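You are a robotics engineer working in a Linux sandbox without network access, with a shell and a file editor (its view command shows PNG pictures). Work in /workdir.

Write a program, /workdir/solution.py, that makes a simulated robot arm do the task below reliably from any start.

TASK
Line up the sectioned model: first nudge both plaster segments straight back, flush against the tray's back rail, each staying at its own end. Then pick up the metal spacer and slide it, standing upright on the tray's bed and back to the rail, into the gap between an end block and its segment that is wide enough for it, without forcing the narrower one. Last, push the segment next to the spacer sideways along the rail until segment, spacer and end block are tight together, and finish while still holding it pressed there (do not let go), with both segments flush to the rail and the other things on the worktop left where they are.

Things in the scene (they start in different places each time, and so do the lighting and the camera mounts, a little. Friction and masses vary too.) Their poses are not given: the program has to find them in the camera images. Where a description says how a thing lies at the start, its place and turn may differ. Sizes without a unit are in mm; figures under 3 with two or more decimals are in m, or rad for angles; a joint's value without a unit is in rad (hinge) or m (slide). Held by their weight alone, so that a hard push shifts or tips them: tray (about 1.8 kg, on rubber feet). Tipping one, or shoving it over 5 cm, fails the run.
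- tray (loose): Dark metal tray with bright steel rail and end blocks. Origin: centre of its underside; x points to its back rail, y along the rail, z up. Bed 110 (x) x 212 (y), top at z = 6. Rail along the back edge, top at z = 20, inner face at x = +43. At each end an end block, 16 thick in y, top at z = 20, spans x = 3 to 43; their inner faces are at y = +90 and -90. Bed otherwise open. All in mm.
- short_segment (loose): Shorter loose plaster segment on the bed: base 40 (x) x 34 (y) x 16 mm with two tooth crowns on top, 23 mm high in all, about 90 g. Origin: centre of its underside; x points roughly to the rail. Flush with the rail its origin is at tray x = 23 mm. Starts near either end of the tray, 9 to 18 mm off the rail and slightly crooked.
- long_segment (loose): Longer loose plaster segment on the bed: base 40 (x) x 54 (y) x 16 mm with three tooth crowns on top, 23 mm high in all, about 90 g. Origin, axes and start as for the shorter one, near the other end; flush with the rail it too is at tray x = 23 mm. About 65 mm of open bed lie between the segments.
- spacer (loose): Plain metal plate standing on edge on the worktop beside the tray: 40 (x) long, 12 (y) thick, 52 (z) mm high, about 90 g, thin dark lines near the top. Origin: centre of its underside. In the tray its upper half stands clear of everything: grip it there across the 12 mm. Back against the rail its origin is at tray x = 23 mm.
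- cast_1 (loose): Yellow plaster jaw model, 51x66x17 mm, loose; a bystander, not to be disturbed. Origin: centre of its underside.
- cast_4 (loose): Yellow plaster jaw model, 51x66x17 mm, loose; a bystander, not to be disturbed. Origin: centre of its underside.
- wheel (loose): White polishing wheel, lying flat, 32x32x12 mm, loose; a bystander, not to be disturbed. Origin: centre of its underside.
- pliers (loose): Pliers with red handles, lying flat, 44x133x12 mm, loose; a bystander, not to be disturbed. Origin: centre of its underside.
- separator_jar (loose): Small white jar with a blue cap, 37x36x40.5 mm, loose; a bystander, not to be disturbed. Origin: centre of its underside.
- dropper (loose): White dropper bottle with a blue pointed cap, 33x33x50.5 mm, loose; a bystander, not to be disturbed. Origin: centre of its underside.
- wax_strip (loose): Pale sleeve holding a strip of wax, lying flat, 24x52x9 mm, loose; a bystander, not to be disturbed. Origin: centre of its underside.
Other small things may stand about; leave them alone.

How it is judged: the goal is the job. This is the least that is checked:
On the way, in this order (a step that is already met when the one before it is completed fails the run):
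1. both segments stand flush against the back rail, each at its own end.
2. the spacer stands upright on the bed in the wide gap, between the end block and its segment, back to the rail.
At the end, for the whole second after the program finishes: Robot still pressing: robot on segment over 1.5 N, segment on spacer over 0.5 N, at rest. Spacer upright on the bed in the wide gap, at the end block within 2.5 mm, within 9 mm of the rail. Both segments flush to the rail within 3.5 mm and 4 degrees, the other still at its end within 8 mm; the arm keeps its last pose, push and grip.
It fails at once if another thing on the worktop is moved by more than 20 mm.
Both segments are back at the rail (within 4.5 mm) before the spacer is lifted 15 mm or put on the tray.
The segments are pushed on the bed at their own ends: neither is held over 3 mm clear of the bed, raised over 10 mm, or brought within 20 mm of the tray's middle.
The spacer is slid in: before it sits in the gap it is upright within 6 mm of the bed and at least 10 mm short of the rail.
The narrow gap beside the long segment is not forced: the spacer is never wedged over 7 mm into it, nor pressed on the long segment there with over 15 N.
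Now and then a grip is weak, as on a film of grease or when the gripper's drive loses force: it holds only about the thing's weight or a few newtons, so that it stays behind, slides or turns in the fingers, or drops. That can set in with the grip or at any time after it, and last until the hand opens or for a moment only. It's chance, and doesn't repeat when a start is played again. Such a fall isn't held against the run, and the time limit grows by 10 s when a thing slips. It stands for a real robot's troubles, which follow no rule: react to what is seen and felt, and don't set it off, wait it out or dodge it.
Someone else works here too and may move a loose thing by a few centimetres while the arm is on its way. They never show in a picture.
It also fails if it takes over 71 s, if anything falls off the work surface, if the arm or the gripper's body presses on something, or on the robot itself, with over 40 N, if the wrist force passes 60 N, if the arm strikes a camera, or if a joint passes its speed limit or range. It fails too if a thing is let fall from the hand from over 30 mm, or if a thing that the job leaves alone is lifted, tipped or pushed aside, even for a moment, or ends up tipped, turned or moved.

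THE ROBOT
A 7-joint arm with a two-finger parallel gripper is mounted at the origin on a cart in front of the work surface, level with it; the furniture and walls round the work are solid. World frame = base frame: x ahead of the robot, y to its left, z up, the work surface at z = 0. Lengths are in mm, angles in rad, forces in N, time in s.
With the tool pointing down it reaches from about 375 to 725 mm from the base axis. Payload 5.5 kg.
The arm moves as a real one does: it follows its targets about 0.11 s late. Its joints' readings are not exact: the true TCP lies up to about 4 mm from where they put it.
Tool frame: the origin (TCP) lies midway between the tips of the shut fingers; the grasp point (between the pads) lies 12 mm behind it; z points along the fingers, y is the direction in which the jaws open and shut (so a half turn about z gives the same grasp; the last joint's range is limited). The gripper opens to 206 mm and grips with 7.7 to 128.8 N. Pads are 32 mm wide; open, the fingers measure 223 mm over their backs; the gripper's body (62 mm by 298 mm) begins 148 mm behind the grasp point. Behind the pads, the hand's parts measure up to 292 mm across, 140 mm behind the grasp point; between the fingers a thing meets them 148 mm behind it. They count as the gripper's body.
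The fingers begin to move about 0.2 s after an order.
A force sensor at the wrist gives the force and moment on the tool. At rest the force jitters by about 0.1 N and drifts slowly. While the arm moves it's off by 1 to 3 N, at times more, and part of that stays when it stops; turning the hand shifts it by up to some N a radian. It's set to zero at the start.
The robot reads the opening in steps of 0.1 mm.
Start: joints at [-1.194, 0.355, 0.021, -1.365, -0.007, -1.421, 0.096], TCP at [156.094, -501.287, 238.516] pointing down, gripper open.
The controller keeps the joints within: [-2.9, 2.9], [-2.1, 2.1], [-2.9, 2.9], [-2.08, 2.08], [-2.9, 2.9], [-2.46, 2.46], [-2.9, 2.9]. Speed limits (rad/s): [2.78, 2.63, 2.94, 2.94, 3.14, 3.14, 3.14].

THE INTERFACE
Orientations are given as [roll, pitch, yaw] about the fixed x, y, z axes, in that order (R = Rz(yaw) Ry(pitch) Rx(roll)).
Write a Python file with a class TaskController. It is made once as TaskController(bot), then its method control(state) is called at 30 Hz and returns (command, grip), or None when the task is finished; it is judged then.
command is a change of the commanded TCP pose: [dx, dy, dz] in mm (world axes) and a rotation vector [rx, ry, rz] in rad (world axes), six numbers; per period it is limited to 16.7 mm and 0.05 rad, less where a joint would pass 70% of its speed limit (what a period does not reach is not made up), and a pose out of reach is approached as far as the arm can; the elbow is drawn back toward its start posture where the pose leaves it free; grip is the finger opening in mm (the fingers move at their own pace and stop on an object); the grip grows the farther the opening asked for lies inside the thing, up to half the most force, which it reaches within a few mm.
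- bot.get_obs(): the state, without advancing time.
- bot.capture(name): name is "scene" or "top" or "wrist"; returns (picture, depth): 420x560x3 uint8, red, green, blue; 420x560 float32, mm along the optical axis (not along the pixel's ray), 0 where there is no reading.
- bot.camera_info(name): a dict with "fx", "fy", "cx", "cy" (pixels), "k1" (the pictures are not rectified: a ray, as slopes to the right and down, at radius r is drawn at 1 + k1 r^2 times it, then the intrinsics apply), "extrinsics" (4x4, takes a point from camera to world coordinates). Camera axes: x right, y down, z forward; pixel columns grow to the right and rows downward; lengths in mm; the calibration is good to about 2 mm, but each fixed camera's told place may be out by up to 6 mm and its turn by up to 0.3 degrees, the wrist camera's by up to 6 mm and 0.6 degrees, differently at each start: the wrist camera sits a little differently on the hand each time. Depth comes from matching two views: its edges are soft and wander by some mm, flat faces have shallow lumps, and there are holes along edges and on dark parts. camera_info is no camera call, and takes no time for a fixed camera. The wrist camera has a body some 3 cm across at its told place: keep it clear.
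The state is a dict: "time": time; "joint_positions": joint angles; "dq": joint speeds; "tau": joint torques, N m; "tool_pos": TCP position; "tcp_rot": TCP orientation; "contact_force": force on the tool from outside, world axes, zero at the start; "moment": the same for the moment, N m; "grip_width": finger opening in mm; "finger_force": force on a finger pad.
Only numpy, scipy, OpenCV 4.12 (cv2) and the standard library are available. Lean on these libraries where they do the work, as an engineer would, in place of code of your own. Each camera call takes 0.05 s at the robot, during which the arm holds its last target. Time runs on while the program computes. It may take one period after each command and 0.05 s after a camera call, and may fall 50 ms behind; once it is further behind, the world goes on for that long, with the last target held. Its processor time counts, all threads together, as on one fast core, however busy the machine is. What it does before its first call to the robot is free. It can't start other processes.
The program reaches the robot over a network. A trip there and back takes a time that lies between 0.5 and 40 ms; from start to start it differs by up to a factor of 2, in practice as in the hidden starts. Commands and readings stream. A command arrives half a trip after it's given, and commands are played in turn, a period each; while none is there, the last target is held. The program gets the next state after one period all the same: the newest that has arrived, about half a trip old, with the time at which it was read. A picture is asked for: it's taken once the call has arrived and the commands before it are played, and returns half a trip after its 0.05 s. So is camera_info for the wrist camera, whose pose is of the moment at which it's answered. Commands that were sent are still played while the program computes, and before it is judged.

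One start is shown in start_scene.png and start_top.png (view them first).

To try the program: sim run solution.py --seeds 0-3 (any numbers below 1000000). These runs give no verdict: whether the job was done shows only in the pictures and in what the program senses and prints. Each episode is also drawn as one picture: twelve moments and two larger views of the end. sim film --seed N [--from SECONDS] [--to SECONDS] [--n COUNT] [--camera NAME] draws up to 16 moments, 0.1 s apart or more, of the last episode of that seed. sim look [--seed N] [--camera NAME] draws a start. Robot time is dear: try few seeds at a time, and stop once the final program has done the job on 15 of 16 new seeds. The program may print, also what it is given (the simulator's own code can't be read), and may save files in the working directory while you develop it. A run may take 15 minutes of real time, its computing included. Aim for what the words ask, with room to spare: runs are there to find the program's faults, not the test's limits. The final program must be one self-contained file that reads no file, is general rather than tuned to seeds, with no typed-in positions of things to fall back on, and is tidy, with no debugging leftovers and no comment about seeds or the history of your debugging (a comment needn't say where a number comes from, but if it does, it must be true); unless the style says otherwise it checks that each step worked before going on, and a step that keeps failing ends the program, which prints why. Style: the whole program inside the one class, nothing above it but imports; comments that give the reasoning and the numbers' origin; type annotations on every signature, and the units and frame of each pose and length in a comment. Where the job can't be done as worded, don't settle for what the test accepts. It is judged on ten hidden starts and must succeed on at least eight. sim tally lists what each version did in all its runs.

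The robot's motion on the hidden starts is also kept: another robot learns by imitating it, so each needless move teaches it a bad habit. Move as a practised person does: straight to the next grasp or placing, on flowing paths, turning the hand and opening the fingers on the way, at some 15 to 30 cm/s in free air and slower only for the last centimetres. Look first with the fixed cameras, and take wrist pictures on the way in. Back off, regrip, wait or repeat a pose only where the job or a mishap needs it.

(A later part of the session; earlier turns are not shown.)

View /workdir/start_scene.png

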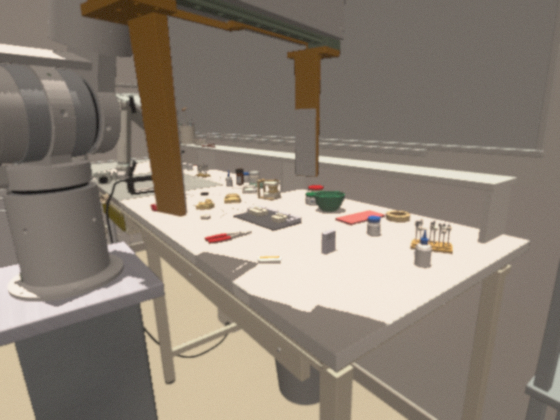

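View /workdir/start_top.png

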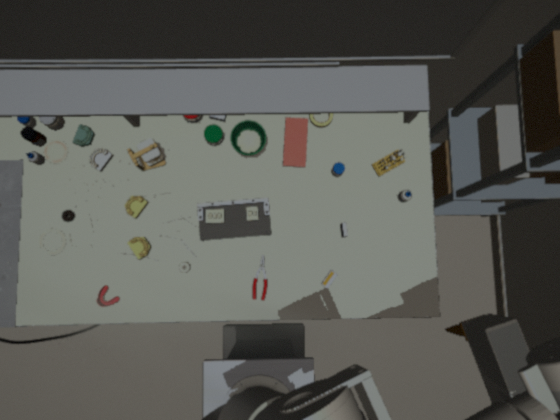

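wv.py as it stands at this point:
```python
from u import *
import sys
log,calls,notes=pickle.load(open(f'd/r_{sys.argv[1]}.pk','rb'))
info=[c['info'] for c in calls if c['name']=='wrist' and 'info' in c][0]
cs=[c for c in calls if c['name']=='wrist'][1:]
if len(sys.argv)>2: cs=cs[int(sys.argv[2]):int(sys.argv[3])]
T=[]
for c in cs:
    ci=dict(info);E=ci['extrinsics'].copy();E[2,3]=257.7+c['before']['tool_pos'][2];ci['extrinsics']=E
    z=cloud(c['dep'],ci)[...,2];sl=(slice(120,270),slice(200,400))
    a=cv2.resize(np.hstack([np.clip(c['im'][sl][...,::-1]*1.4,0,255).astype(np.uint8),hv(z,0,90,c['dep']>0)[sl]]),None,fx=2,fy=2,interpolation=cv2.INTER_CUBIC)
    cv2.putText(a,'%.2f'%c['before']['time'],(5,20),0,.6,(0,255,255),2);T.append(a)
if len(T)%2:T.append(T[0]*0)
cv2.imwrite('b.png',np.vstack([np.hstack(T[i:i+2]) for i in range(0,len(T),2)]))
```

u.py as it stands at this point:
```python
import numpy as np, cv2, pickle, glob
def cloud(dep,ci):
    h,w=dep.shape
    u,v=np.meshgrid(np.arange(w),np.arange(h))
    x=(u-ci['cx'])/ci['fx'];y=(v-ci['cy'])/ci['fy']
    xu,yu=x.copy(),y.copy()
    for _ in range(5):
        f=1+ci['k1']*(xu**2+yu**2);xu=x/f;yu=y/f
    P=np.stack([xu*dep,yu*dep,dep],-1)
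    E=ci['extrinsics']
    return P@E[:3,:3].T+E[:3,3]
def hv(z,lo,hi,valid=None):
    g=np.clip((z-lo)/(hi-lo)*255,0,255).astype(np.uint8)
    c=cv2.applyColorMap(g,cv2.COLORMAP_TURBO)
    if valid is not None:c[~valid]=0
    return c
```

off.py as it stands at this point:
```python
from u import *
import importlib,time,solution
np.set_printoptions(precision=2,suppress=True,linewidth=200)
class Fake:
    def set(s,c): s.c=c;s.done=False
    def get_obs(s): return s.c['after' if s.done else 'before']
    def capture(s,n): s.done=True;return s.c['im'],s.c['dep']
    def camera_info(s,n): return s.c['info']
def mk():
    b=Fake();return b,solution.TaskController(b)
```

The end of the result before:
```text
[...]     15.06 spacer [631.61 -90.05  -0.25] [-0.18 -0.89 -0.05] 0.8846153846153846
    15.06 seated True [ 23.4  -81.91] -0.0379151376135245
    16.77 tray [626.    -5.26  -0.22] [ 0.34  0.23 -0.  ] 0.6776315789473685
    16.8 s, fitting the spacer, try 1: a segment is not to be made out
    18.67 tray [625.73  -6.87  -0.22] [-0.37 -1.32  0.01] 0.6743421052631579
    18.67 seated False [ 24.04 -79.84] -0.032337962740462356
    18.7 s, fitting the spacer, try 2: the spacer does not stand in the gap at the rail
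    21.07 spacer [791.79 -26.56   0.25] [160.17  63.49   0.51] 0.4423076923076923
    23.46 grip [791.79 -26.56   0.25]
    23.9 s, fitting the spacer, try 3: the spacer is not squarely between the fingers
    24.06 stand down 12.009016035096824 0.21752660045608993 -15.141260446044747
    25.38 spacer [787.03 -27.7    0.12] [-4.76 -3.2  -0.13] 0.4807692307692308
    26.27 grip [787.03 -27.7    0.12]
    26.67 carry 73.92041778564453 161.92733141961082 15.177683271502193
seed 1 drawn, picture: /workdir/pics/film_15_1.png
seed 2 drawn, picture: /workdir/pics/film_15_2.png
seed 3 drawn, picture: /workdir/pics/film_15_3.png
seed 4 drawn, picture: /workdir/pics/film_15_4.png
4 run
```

```bash
cd /workdir; python3 plot.py 40773 8 13; python3 wv.py 42299 7 15; python3 - <<'E'
from u import *
np.set_printoptions(precision=2,suppress=True,linewidth=200)
log,calls,notes=pickle.load(open('d/r_40773.pk','rb'))
for st,s,o,tr in log:
    if 11<st['time']:print(st['time'],s[2].round(2),st['tool_pos']-s[:3],st['tool_pos'][2].round(2),st['contact_force'])
log,calls,notes=pickle.load(open('d/r_42365.pk','rb')) if glob.glob('d/r_42365.pk') else (0,0,0)
E
```

View /workdir/a.png

View /workdir/b.png

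```text
11.0333 41.73 [-1.17  0.85  5.32] 47.06 [-0.02  0.63 -0.62]
11.0667 41.06 [-0.93  0.78  4.83] 45.89 [-0.53  0.13 -0.21]
11.1 40.48 [-0.71  0.72  4.27] 44.75 [-0.75  0.17 -0.84]
11.1333 40.0 [-0.49  0.7   3.68] 43.68 [-0.23  0.45 -0.94]
11.2167 39.61 [0.05 0.78 1.97] 41.59 [ 0.12  0.42 -0.74]
11.25 39.3 [0.12 0.84 1.8 ] 41.1 [-0.37  0.28 -1.11]
11.2833 39.04 [0.26 0.91 1.73] 40.77 [-0.5   0.54 -0.65]
11.3167 38.79 [0.46 0.94 1.73] 40.53 [-0.34  0.36 -0.67]
11.35 38.53 [0.69 0.92 1.81] 40.35 [-0.29  0.16 -0.91]
11.3833 38.22 [0.9  0.86 1.96] 40.18 [-0.02 -0.05 -0.92]
11.4167 37.85 [1.02 0.74 2.19] 40.03 [ 0.24  0.42 -0.5 ]
11.45 37.4 [1.1  0.58 2.47] 39.87 [-0.05  0.26 -0.47]
11.4833 36.89 [1.16 0.42 2.79] 39.68 [-0.18  0.35 -0.54]
11.5167 36.35 [1.21 0.24 3.08] 39.43 [ 0.02  0.13 -0.85]
11.55 35.81 [1.27 0.08 3.31] 39.12 [-0.03  0.18 -0.4 ]
11.5833 35.3 [ 1.37 -0.07  3.43] 38.73 [ 0.12  0.07 -1.1 ]
11.6167 34.85 [ 1.5  -0.18  3.43] 38.28 [ 0.12  0.43 -0.97]
11.65 34.42 [ 1.63 -0.3   3.35] 37.77 [ 0.09  0.05 -0.81]
11.6833 34.08 [ 1.64 -0.37  3.11] 37.19 [-0.1   0.07 -0.96]
11.7167 33.82 [ 1.48 -0.39  2.73] 36.55 [ 0.4   0.53 -0.46]
11.75 33.64 [ 1.13 -0.39  2.28] 35.91 [ 0.42  0.45 -0.58]
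11.7833 33.51 [ 0.59 -0.35  1.8 ] 35.31 [ 0.1   0.2  -0.42]
11.8167 33.42 [-0.1  -0.28  1.33] 34.76 [ 0.19  0.02 -0.54]
11.85 33.36 [-0.9  -0.2   0.96] 34.32 [ 0.15 -0.12 -0.63]
11.8833 33.31 [-1.72 -0.09  0.68] 33.99 [ 0.33  0.   -0.5 ]
11.9167 33.27 [-2.72  0.03  0.42] 33.68 [-0.03  0.44 -0.51]
11.95 33.47 [-3.74  0.16 -0.06] 33.4 [ 1.2   1.74 17.06]
11.9833 33.47 [-3.64  0.08 -0.23] 33.23 [-7.51  6.14 40.67]
```

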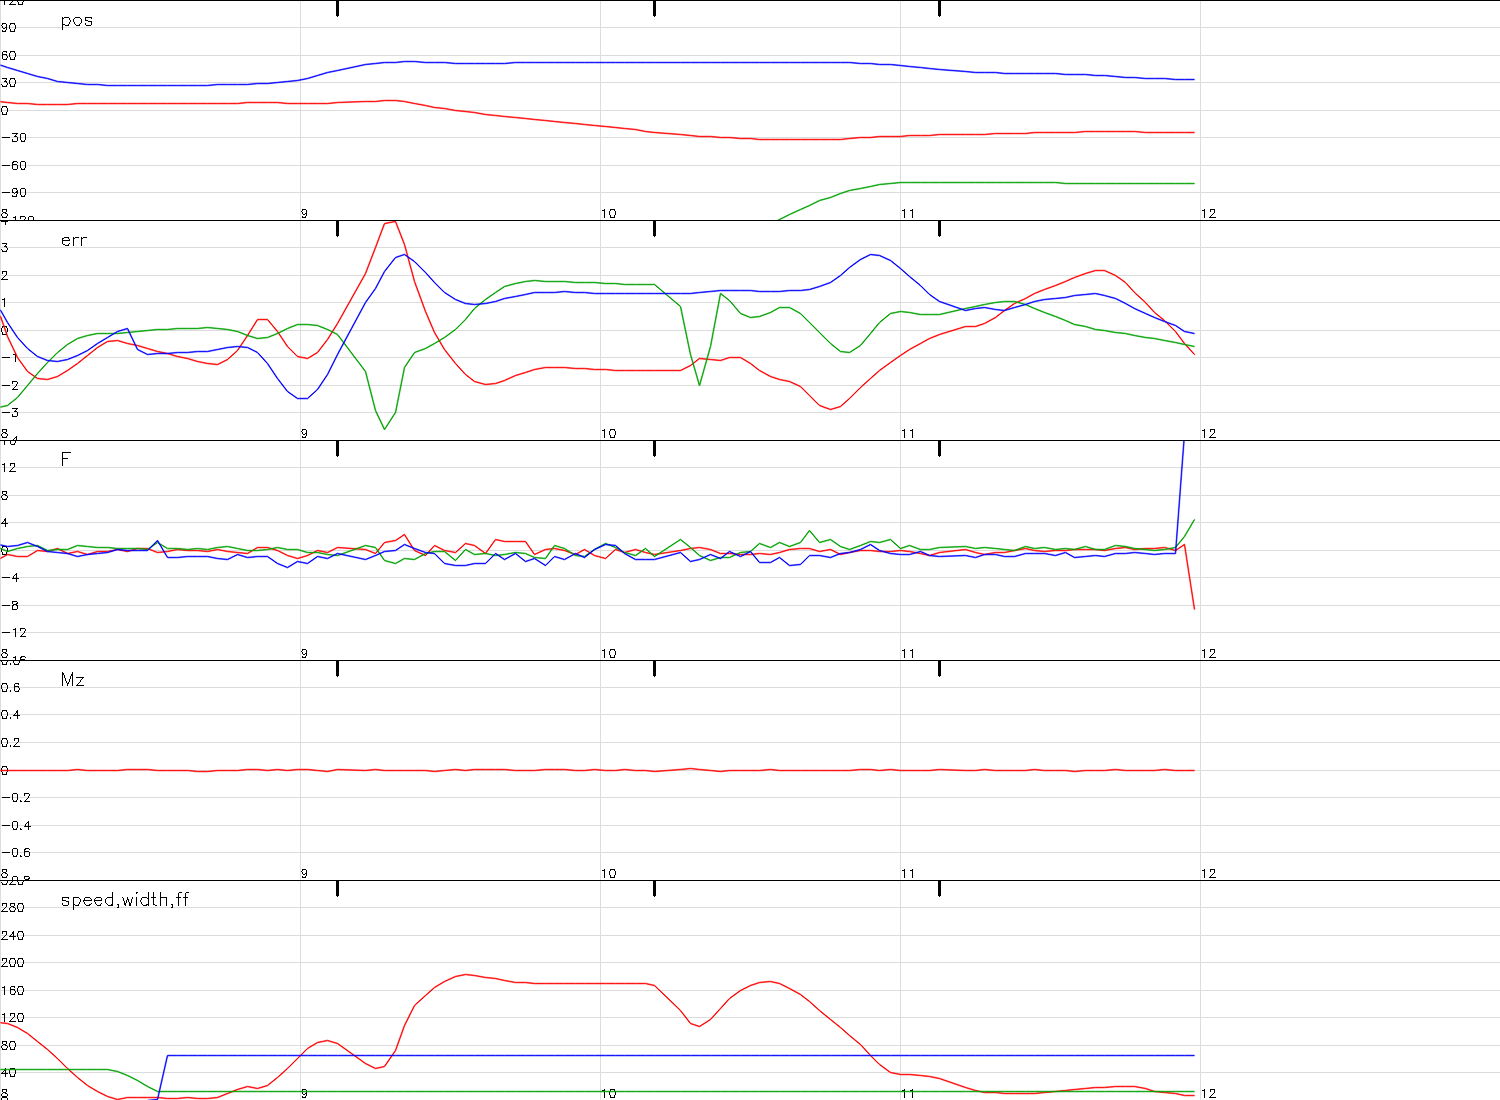

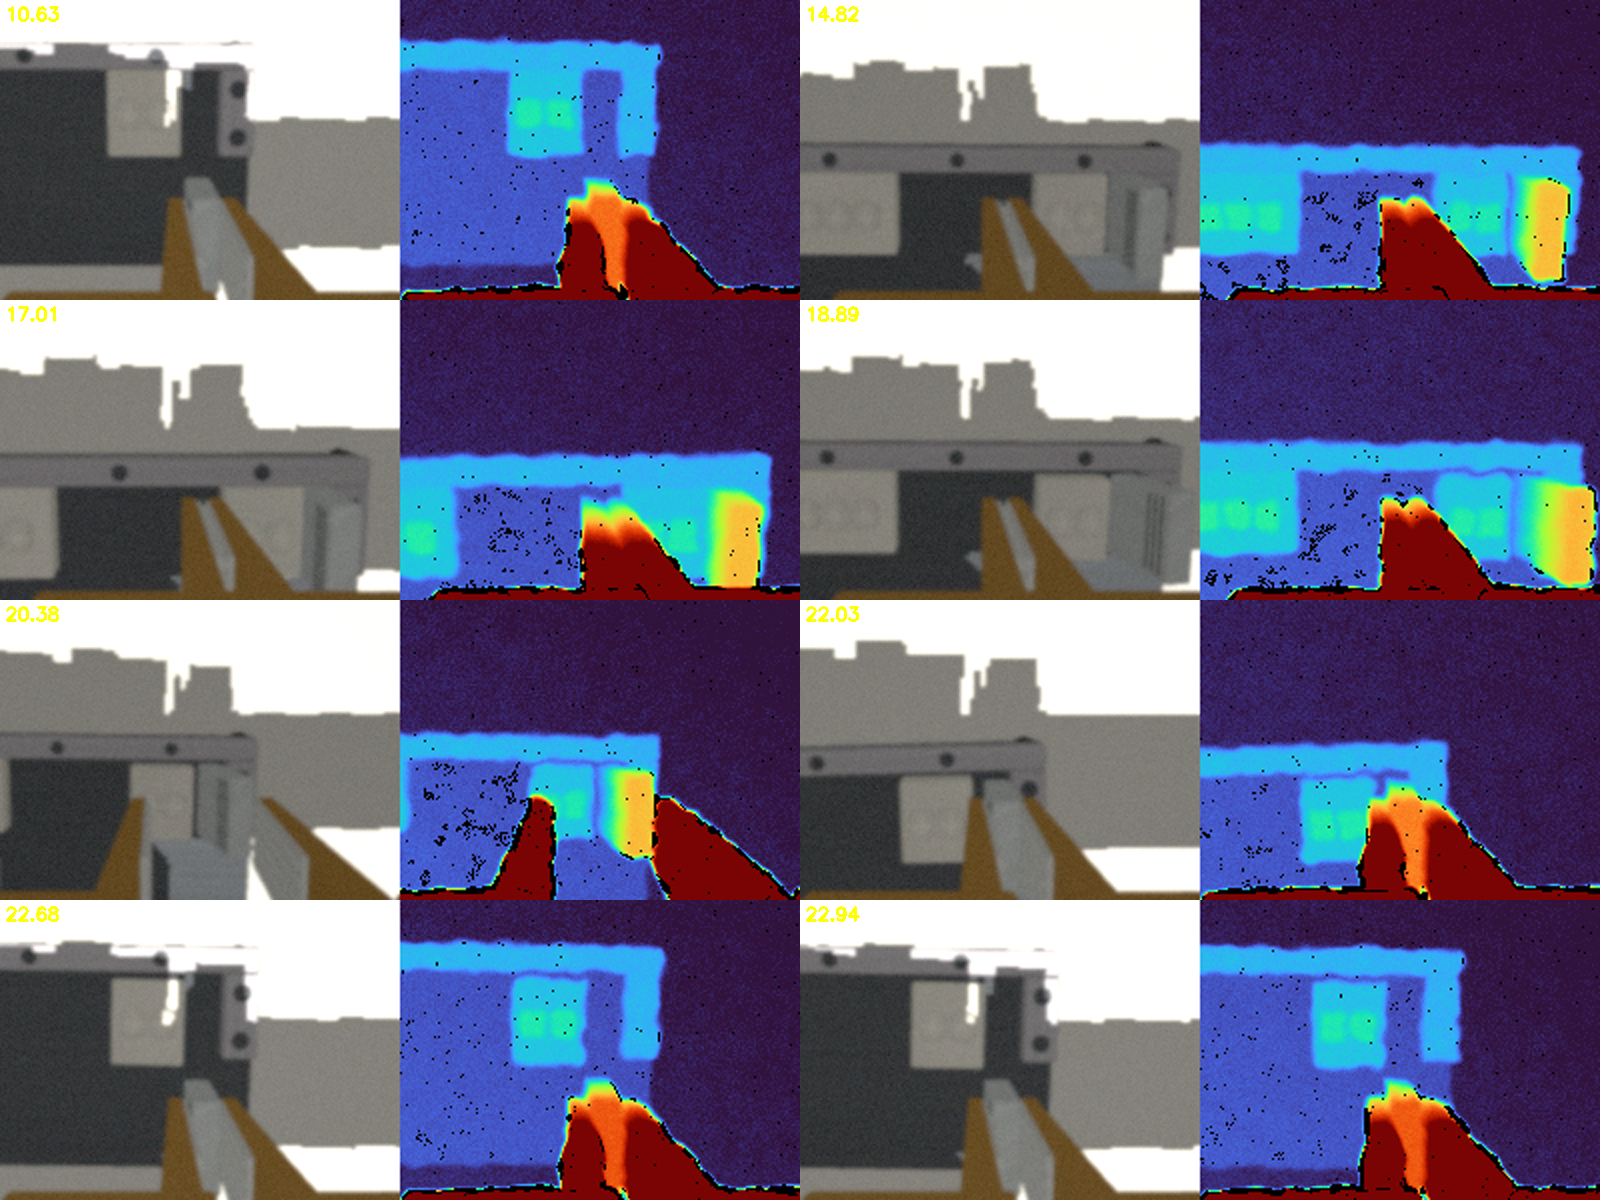

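```bash
cd /workdir; ls d; cat > t2.py <<'E'
from off import *
import sys
for k in sys.argv[1:]:
    log,calls,notes=pickle.load(open(f'd/r_{k}.pk','rb'));b,c=mk()
    b.set(calls[1]);c.calibrate_wrist();print(k)
    for q in calls[2:]:
        t=q['before']['time'];tr=[l[3] for l in log if l[0]['time']>=t][0]
        b.set(q);v=c.look('wrist');c.tray=tr
        if c.off_tray(v.hand[:2])>5: continue
        out=[]
        for yc,w in((-57,34),(55,54)):
            for e in(-1,1):
                xy=np.dstack(np.meshgrid(np.arange(34,47,.5),yc+e*(w/2-9)+np.arange(-3,3.1)))
                h=c.sample(v,v.height,c.to_world(tr,xy),20.)
                out.append(np.median(h.min(1)))
        P=v.points.reshape(-1,3);P=P[abs(P[:,2]-58)<3];x,y=c.to_frame(tr,P[:,:2]).T;m=(abs(y+82)<14)&(x>-5)&(x<50)
        print(t,'%.0f'%v.hand_z,np.array(out),m.sum(),m.any() and np.r_[np.percentile(x[m],[3,97]),np.percentile(y[m],[5,50,95]),np.median(P[m,2])],q['before']['grip_width'],q['before']['finger_force'])
E
python3 t2.py 42146 42299 42365 40773 2>&1 | grep -v Warn;  python3 plot.py 42299 7 18
```

View /workdir/a.png

```text
p0_0_876.pk
p0_1_874.pk
p0_2_881.pk
p0_3_879.pk
p0_4_920.pk
p0_5_919.pk
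p1_555_10.pk
p1_605_111.pk
r_40773.pk
r_42146.pk
r_42169.pk
r_42299.pk
42146
3.7333 43 [5.9  5.54 5.68 5.62] 0 False 100.473 0.0
5.5833 13 [20.04 19.82 19.68 19.56] 4 [ -4.19  -0.53 -73.63 -72.15 -69.32  59.98] 101.86399999999999 3.3085025545733515
12.2833 43 [19.43 19.52 19.73 19.57] 0 False 11.77 64.29346919059753
16.3417 46 [20.06 19.74 19.8  19.43] 598 [  6.59  41.81 -85.07 -79.61 -74.74  57.85] 0.428 0.0
17.825 42 [20.11 19.6  19.72 19.85] 612 [  7.    41.21 -85.39 -79.71 -74.86  57.84] 0.428 0.0
19.7083 13 [18.32 17.62 19.83 19.74] 685 [ 11.15  41.83 -87.94 -82.32 -77.41  57.88] 0.428 4.084134191216435
21.6 43 [ 8.21  8.18 20.07 19.7 ] 9 [ -3.36  -2.42 -90.15 -81.02 -75.82  59.78] 0.428 0.0
23.0167 79 [ 9.77 10.33 19.87 20.25] 20 [ -4.46  33.93 -90.91 -86.38 -85.78  59.38] 43.87 0.0
23.975 118 [ 9.05  7.99 19.86 20.26] 0 False 43.977000000000004 0.0
42299
3.3167 43 [6.21 5.5  5.44 5.8 ] 0 False 100.473 0.0
5.3417 13 [20.1  19.47 19.8  19.21] 4 [ -4.33  -2.87 -76.99 -74.98 -72.49  56.43] 101.757 3.2245951688673813
10.6333 43 [19.75 20.13 19.78 20.19] 0 False 11.77 64.38935279846191
14.825 45 [20.04 19.69 19.94 20.04] 584 [  5.76  42.7  -85.7  -80.19 -75.98  57.89] 0.428 0.0
17.0083 13 [20.16 19.96 19.77 19.79] 594 [ 13.1   41.45 -87.76 -82.62 -78.52  58.04] 0.428 3.8162998543702997
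18.8917 42 [10.18  9.96 20.11 20.08] 586 [  3.62  39.25 -95.24 -89.83 -86.08  58.16] 0.428 0.0
20.3833 79 [11.05 11.46 19.99 19.66] 421 [  4.29  39.67 -95.37 -90.55 -86.12  58.21] 43.977000000000004 0.0
22.0333 39 [10.78 11.04 20.06 19.96] 50 [ -2.32  37.73 -95.28 -83.48 -72.67  58.37] 11.77 63.72244119644165
22.6833 45 [ 7.8   9.81 19.13 19.83] 0 False 11.77 63.72256278991699
22.9417 44 [ 9.14  8.37 19.92 16.46] 0 False 11.77 63.72231960296631
24.6583 76 [ 9.15  9.51 19.66 15.84] 0 False 26.964 0.0
26.075 33 [ 7.98  8.2  19.9  16.69] 0 False 11.984 17.440010905265808
26.3333 33 [ 7.45  7.67 20.23 17.48] 0 False 11.984 15.85076093673706
27.5833 77 [ 7.46  8.97 18.54 19.84] 0 False 26.964 0.0
29.0 33 [ 7.13  7.85 20.2  19.98] 0 False 11.77 64.36961531639099
29.2583 33 [ 7.39  7.75 20.03 17.22] 0 False 11.984 14.11819115281105
Traceback (most recent call last):
  File "/workdir/t2.py", line 4, in <module>
    log,calls,notes=pickle.load(open(f'd/r_{k}.pk','rb'));b,c=mk()
                                ~~~~^^^^^^^^^^^^^^^^^^^^
FileNotFoundError: [Errno 2] No such file or directory: 'd/r_42365.pk'
```

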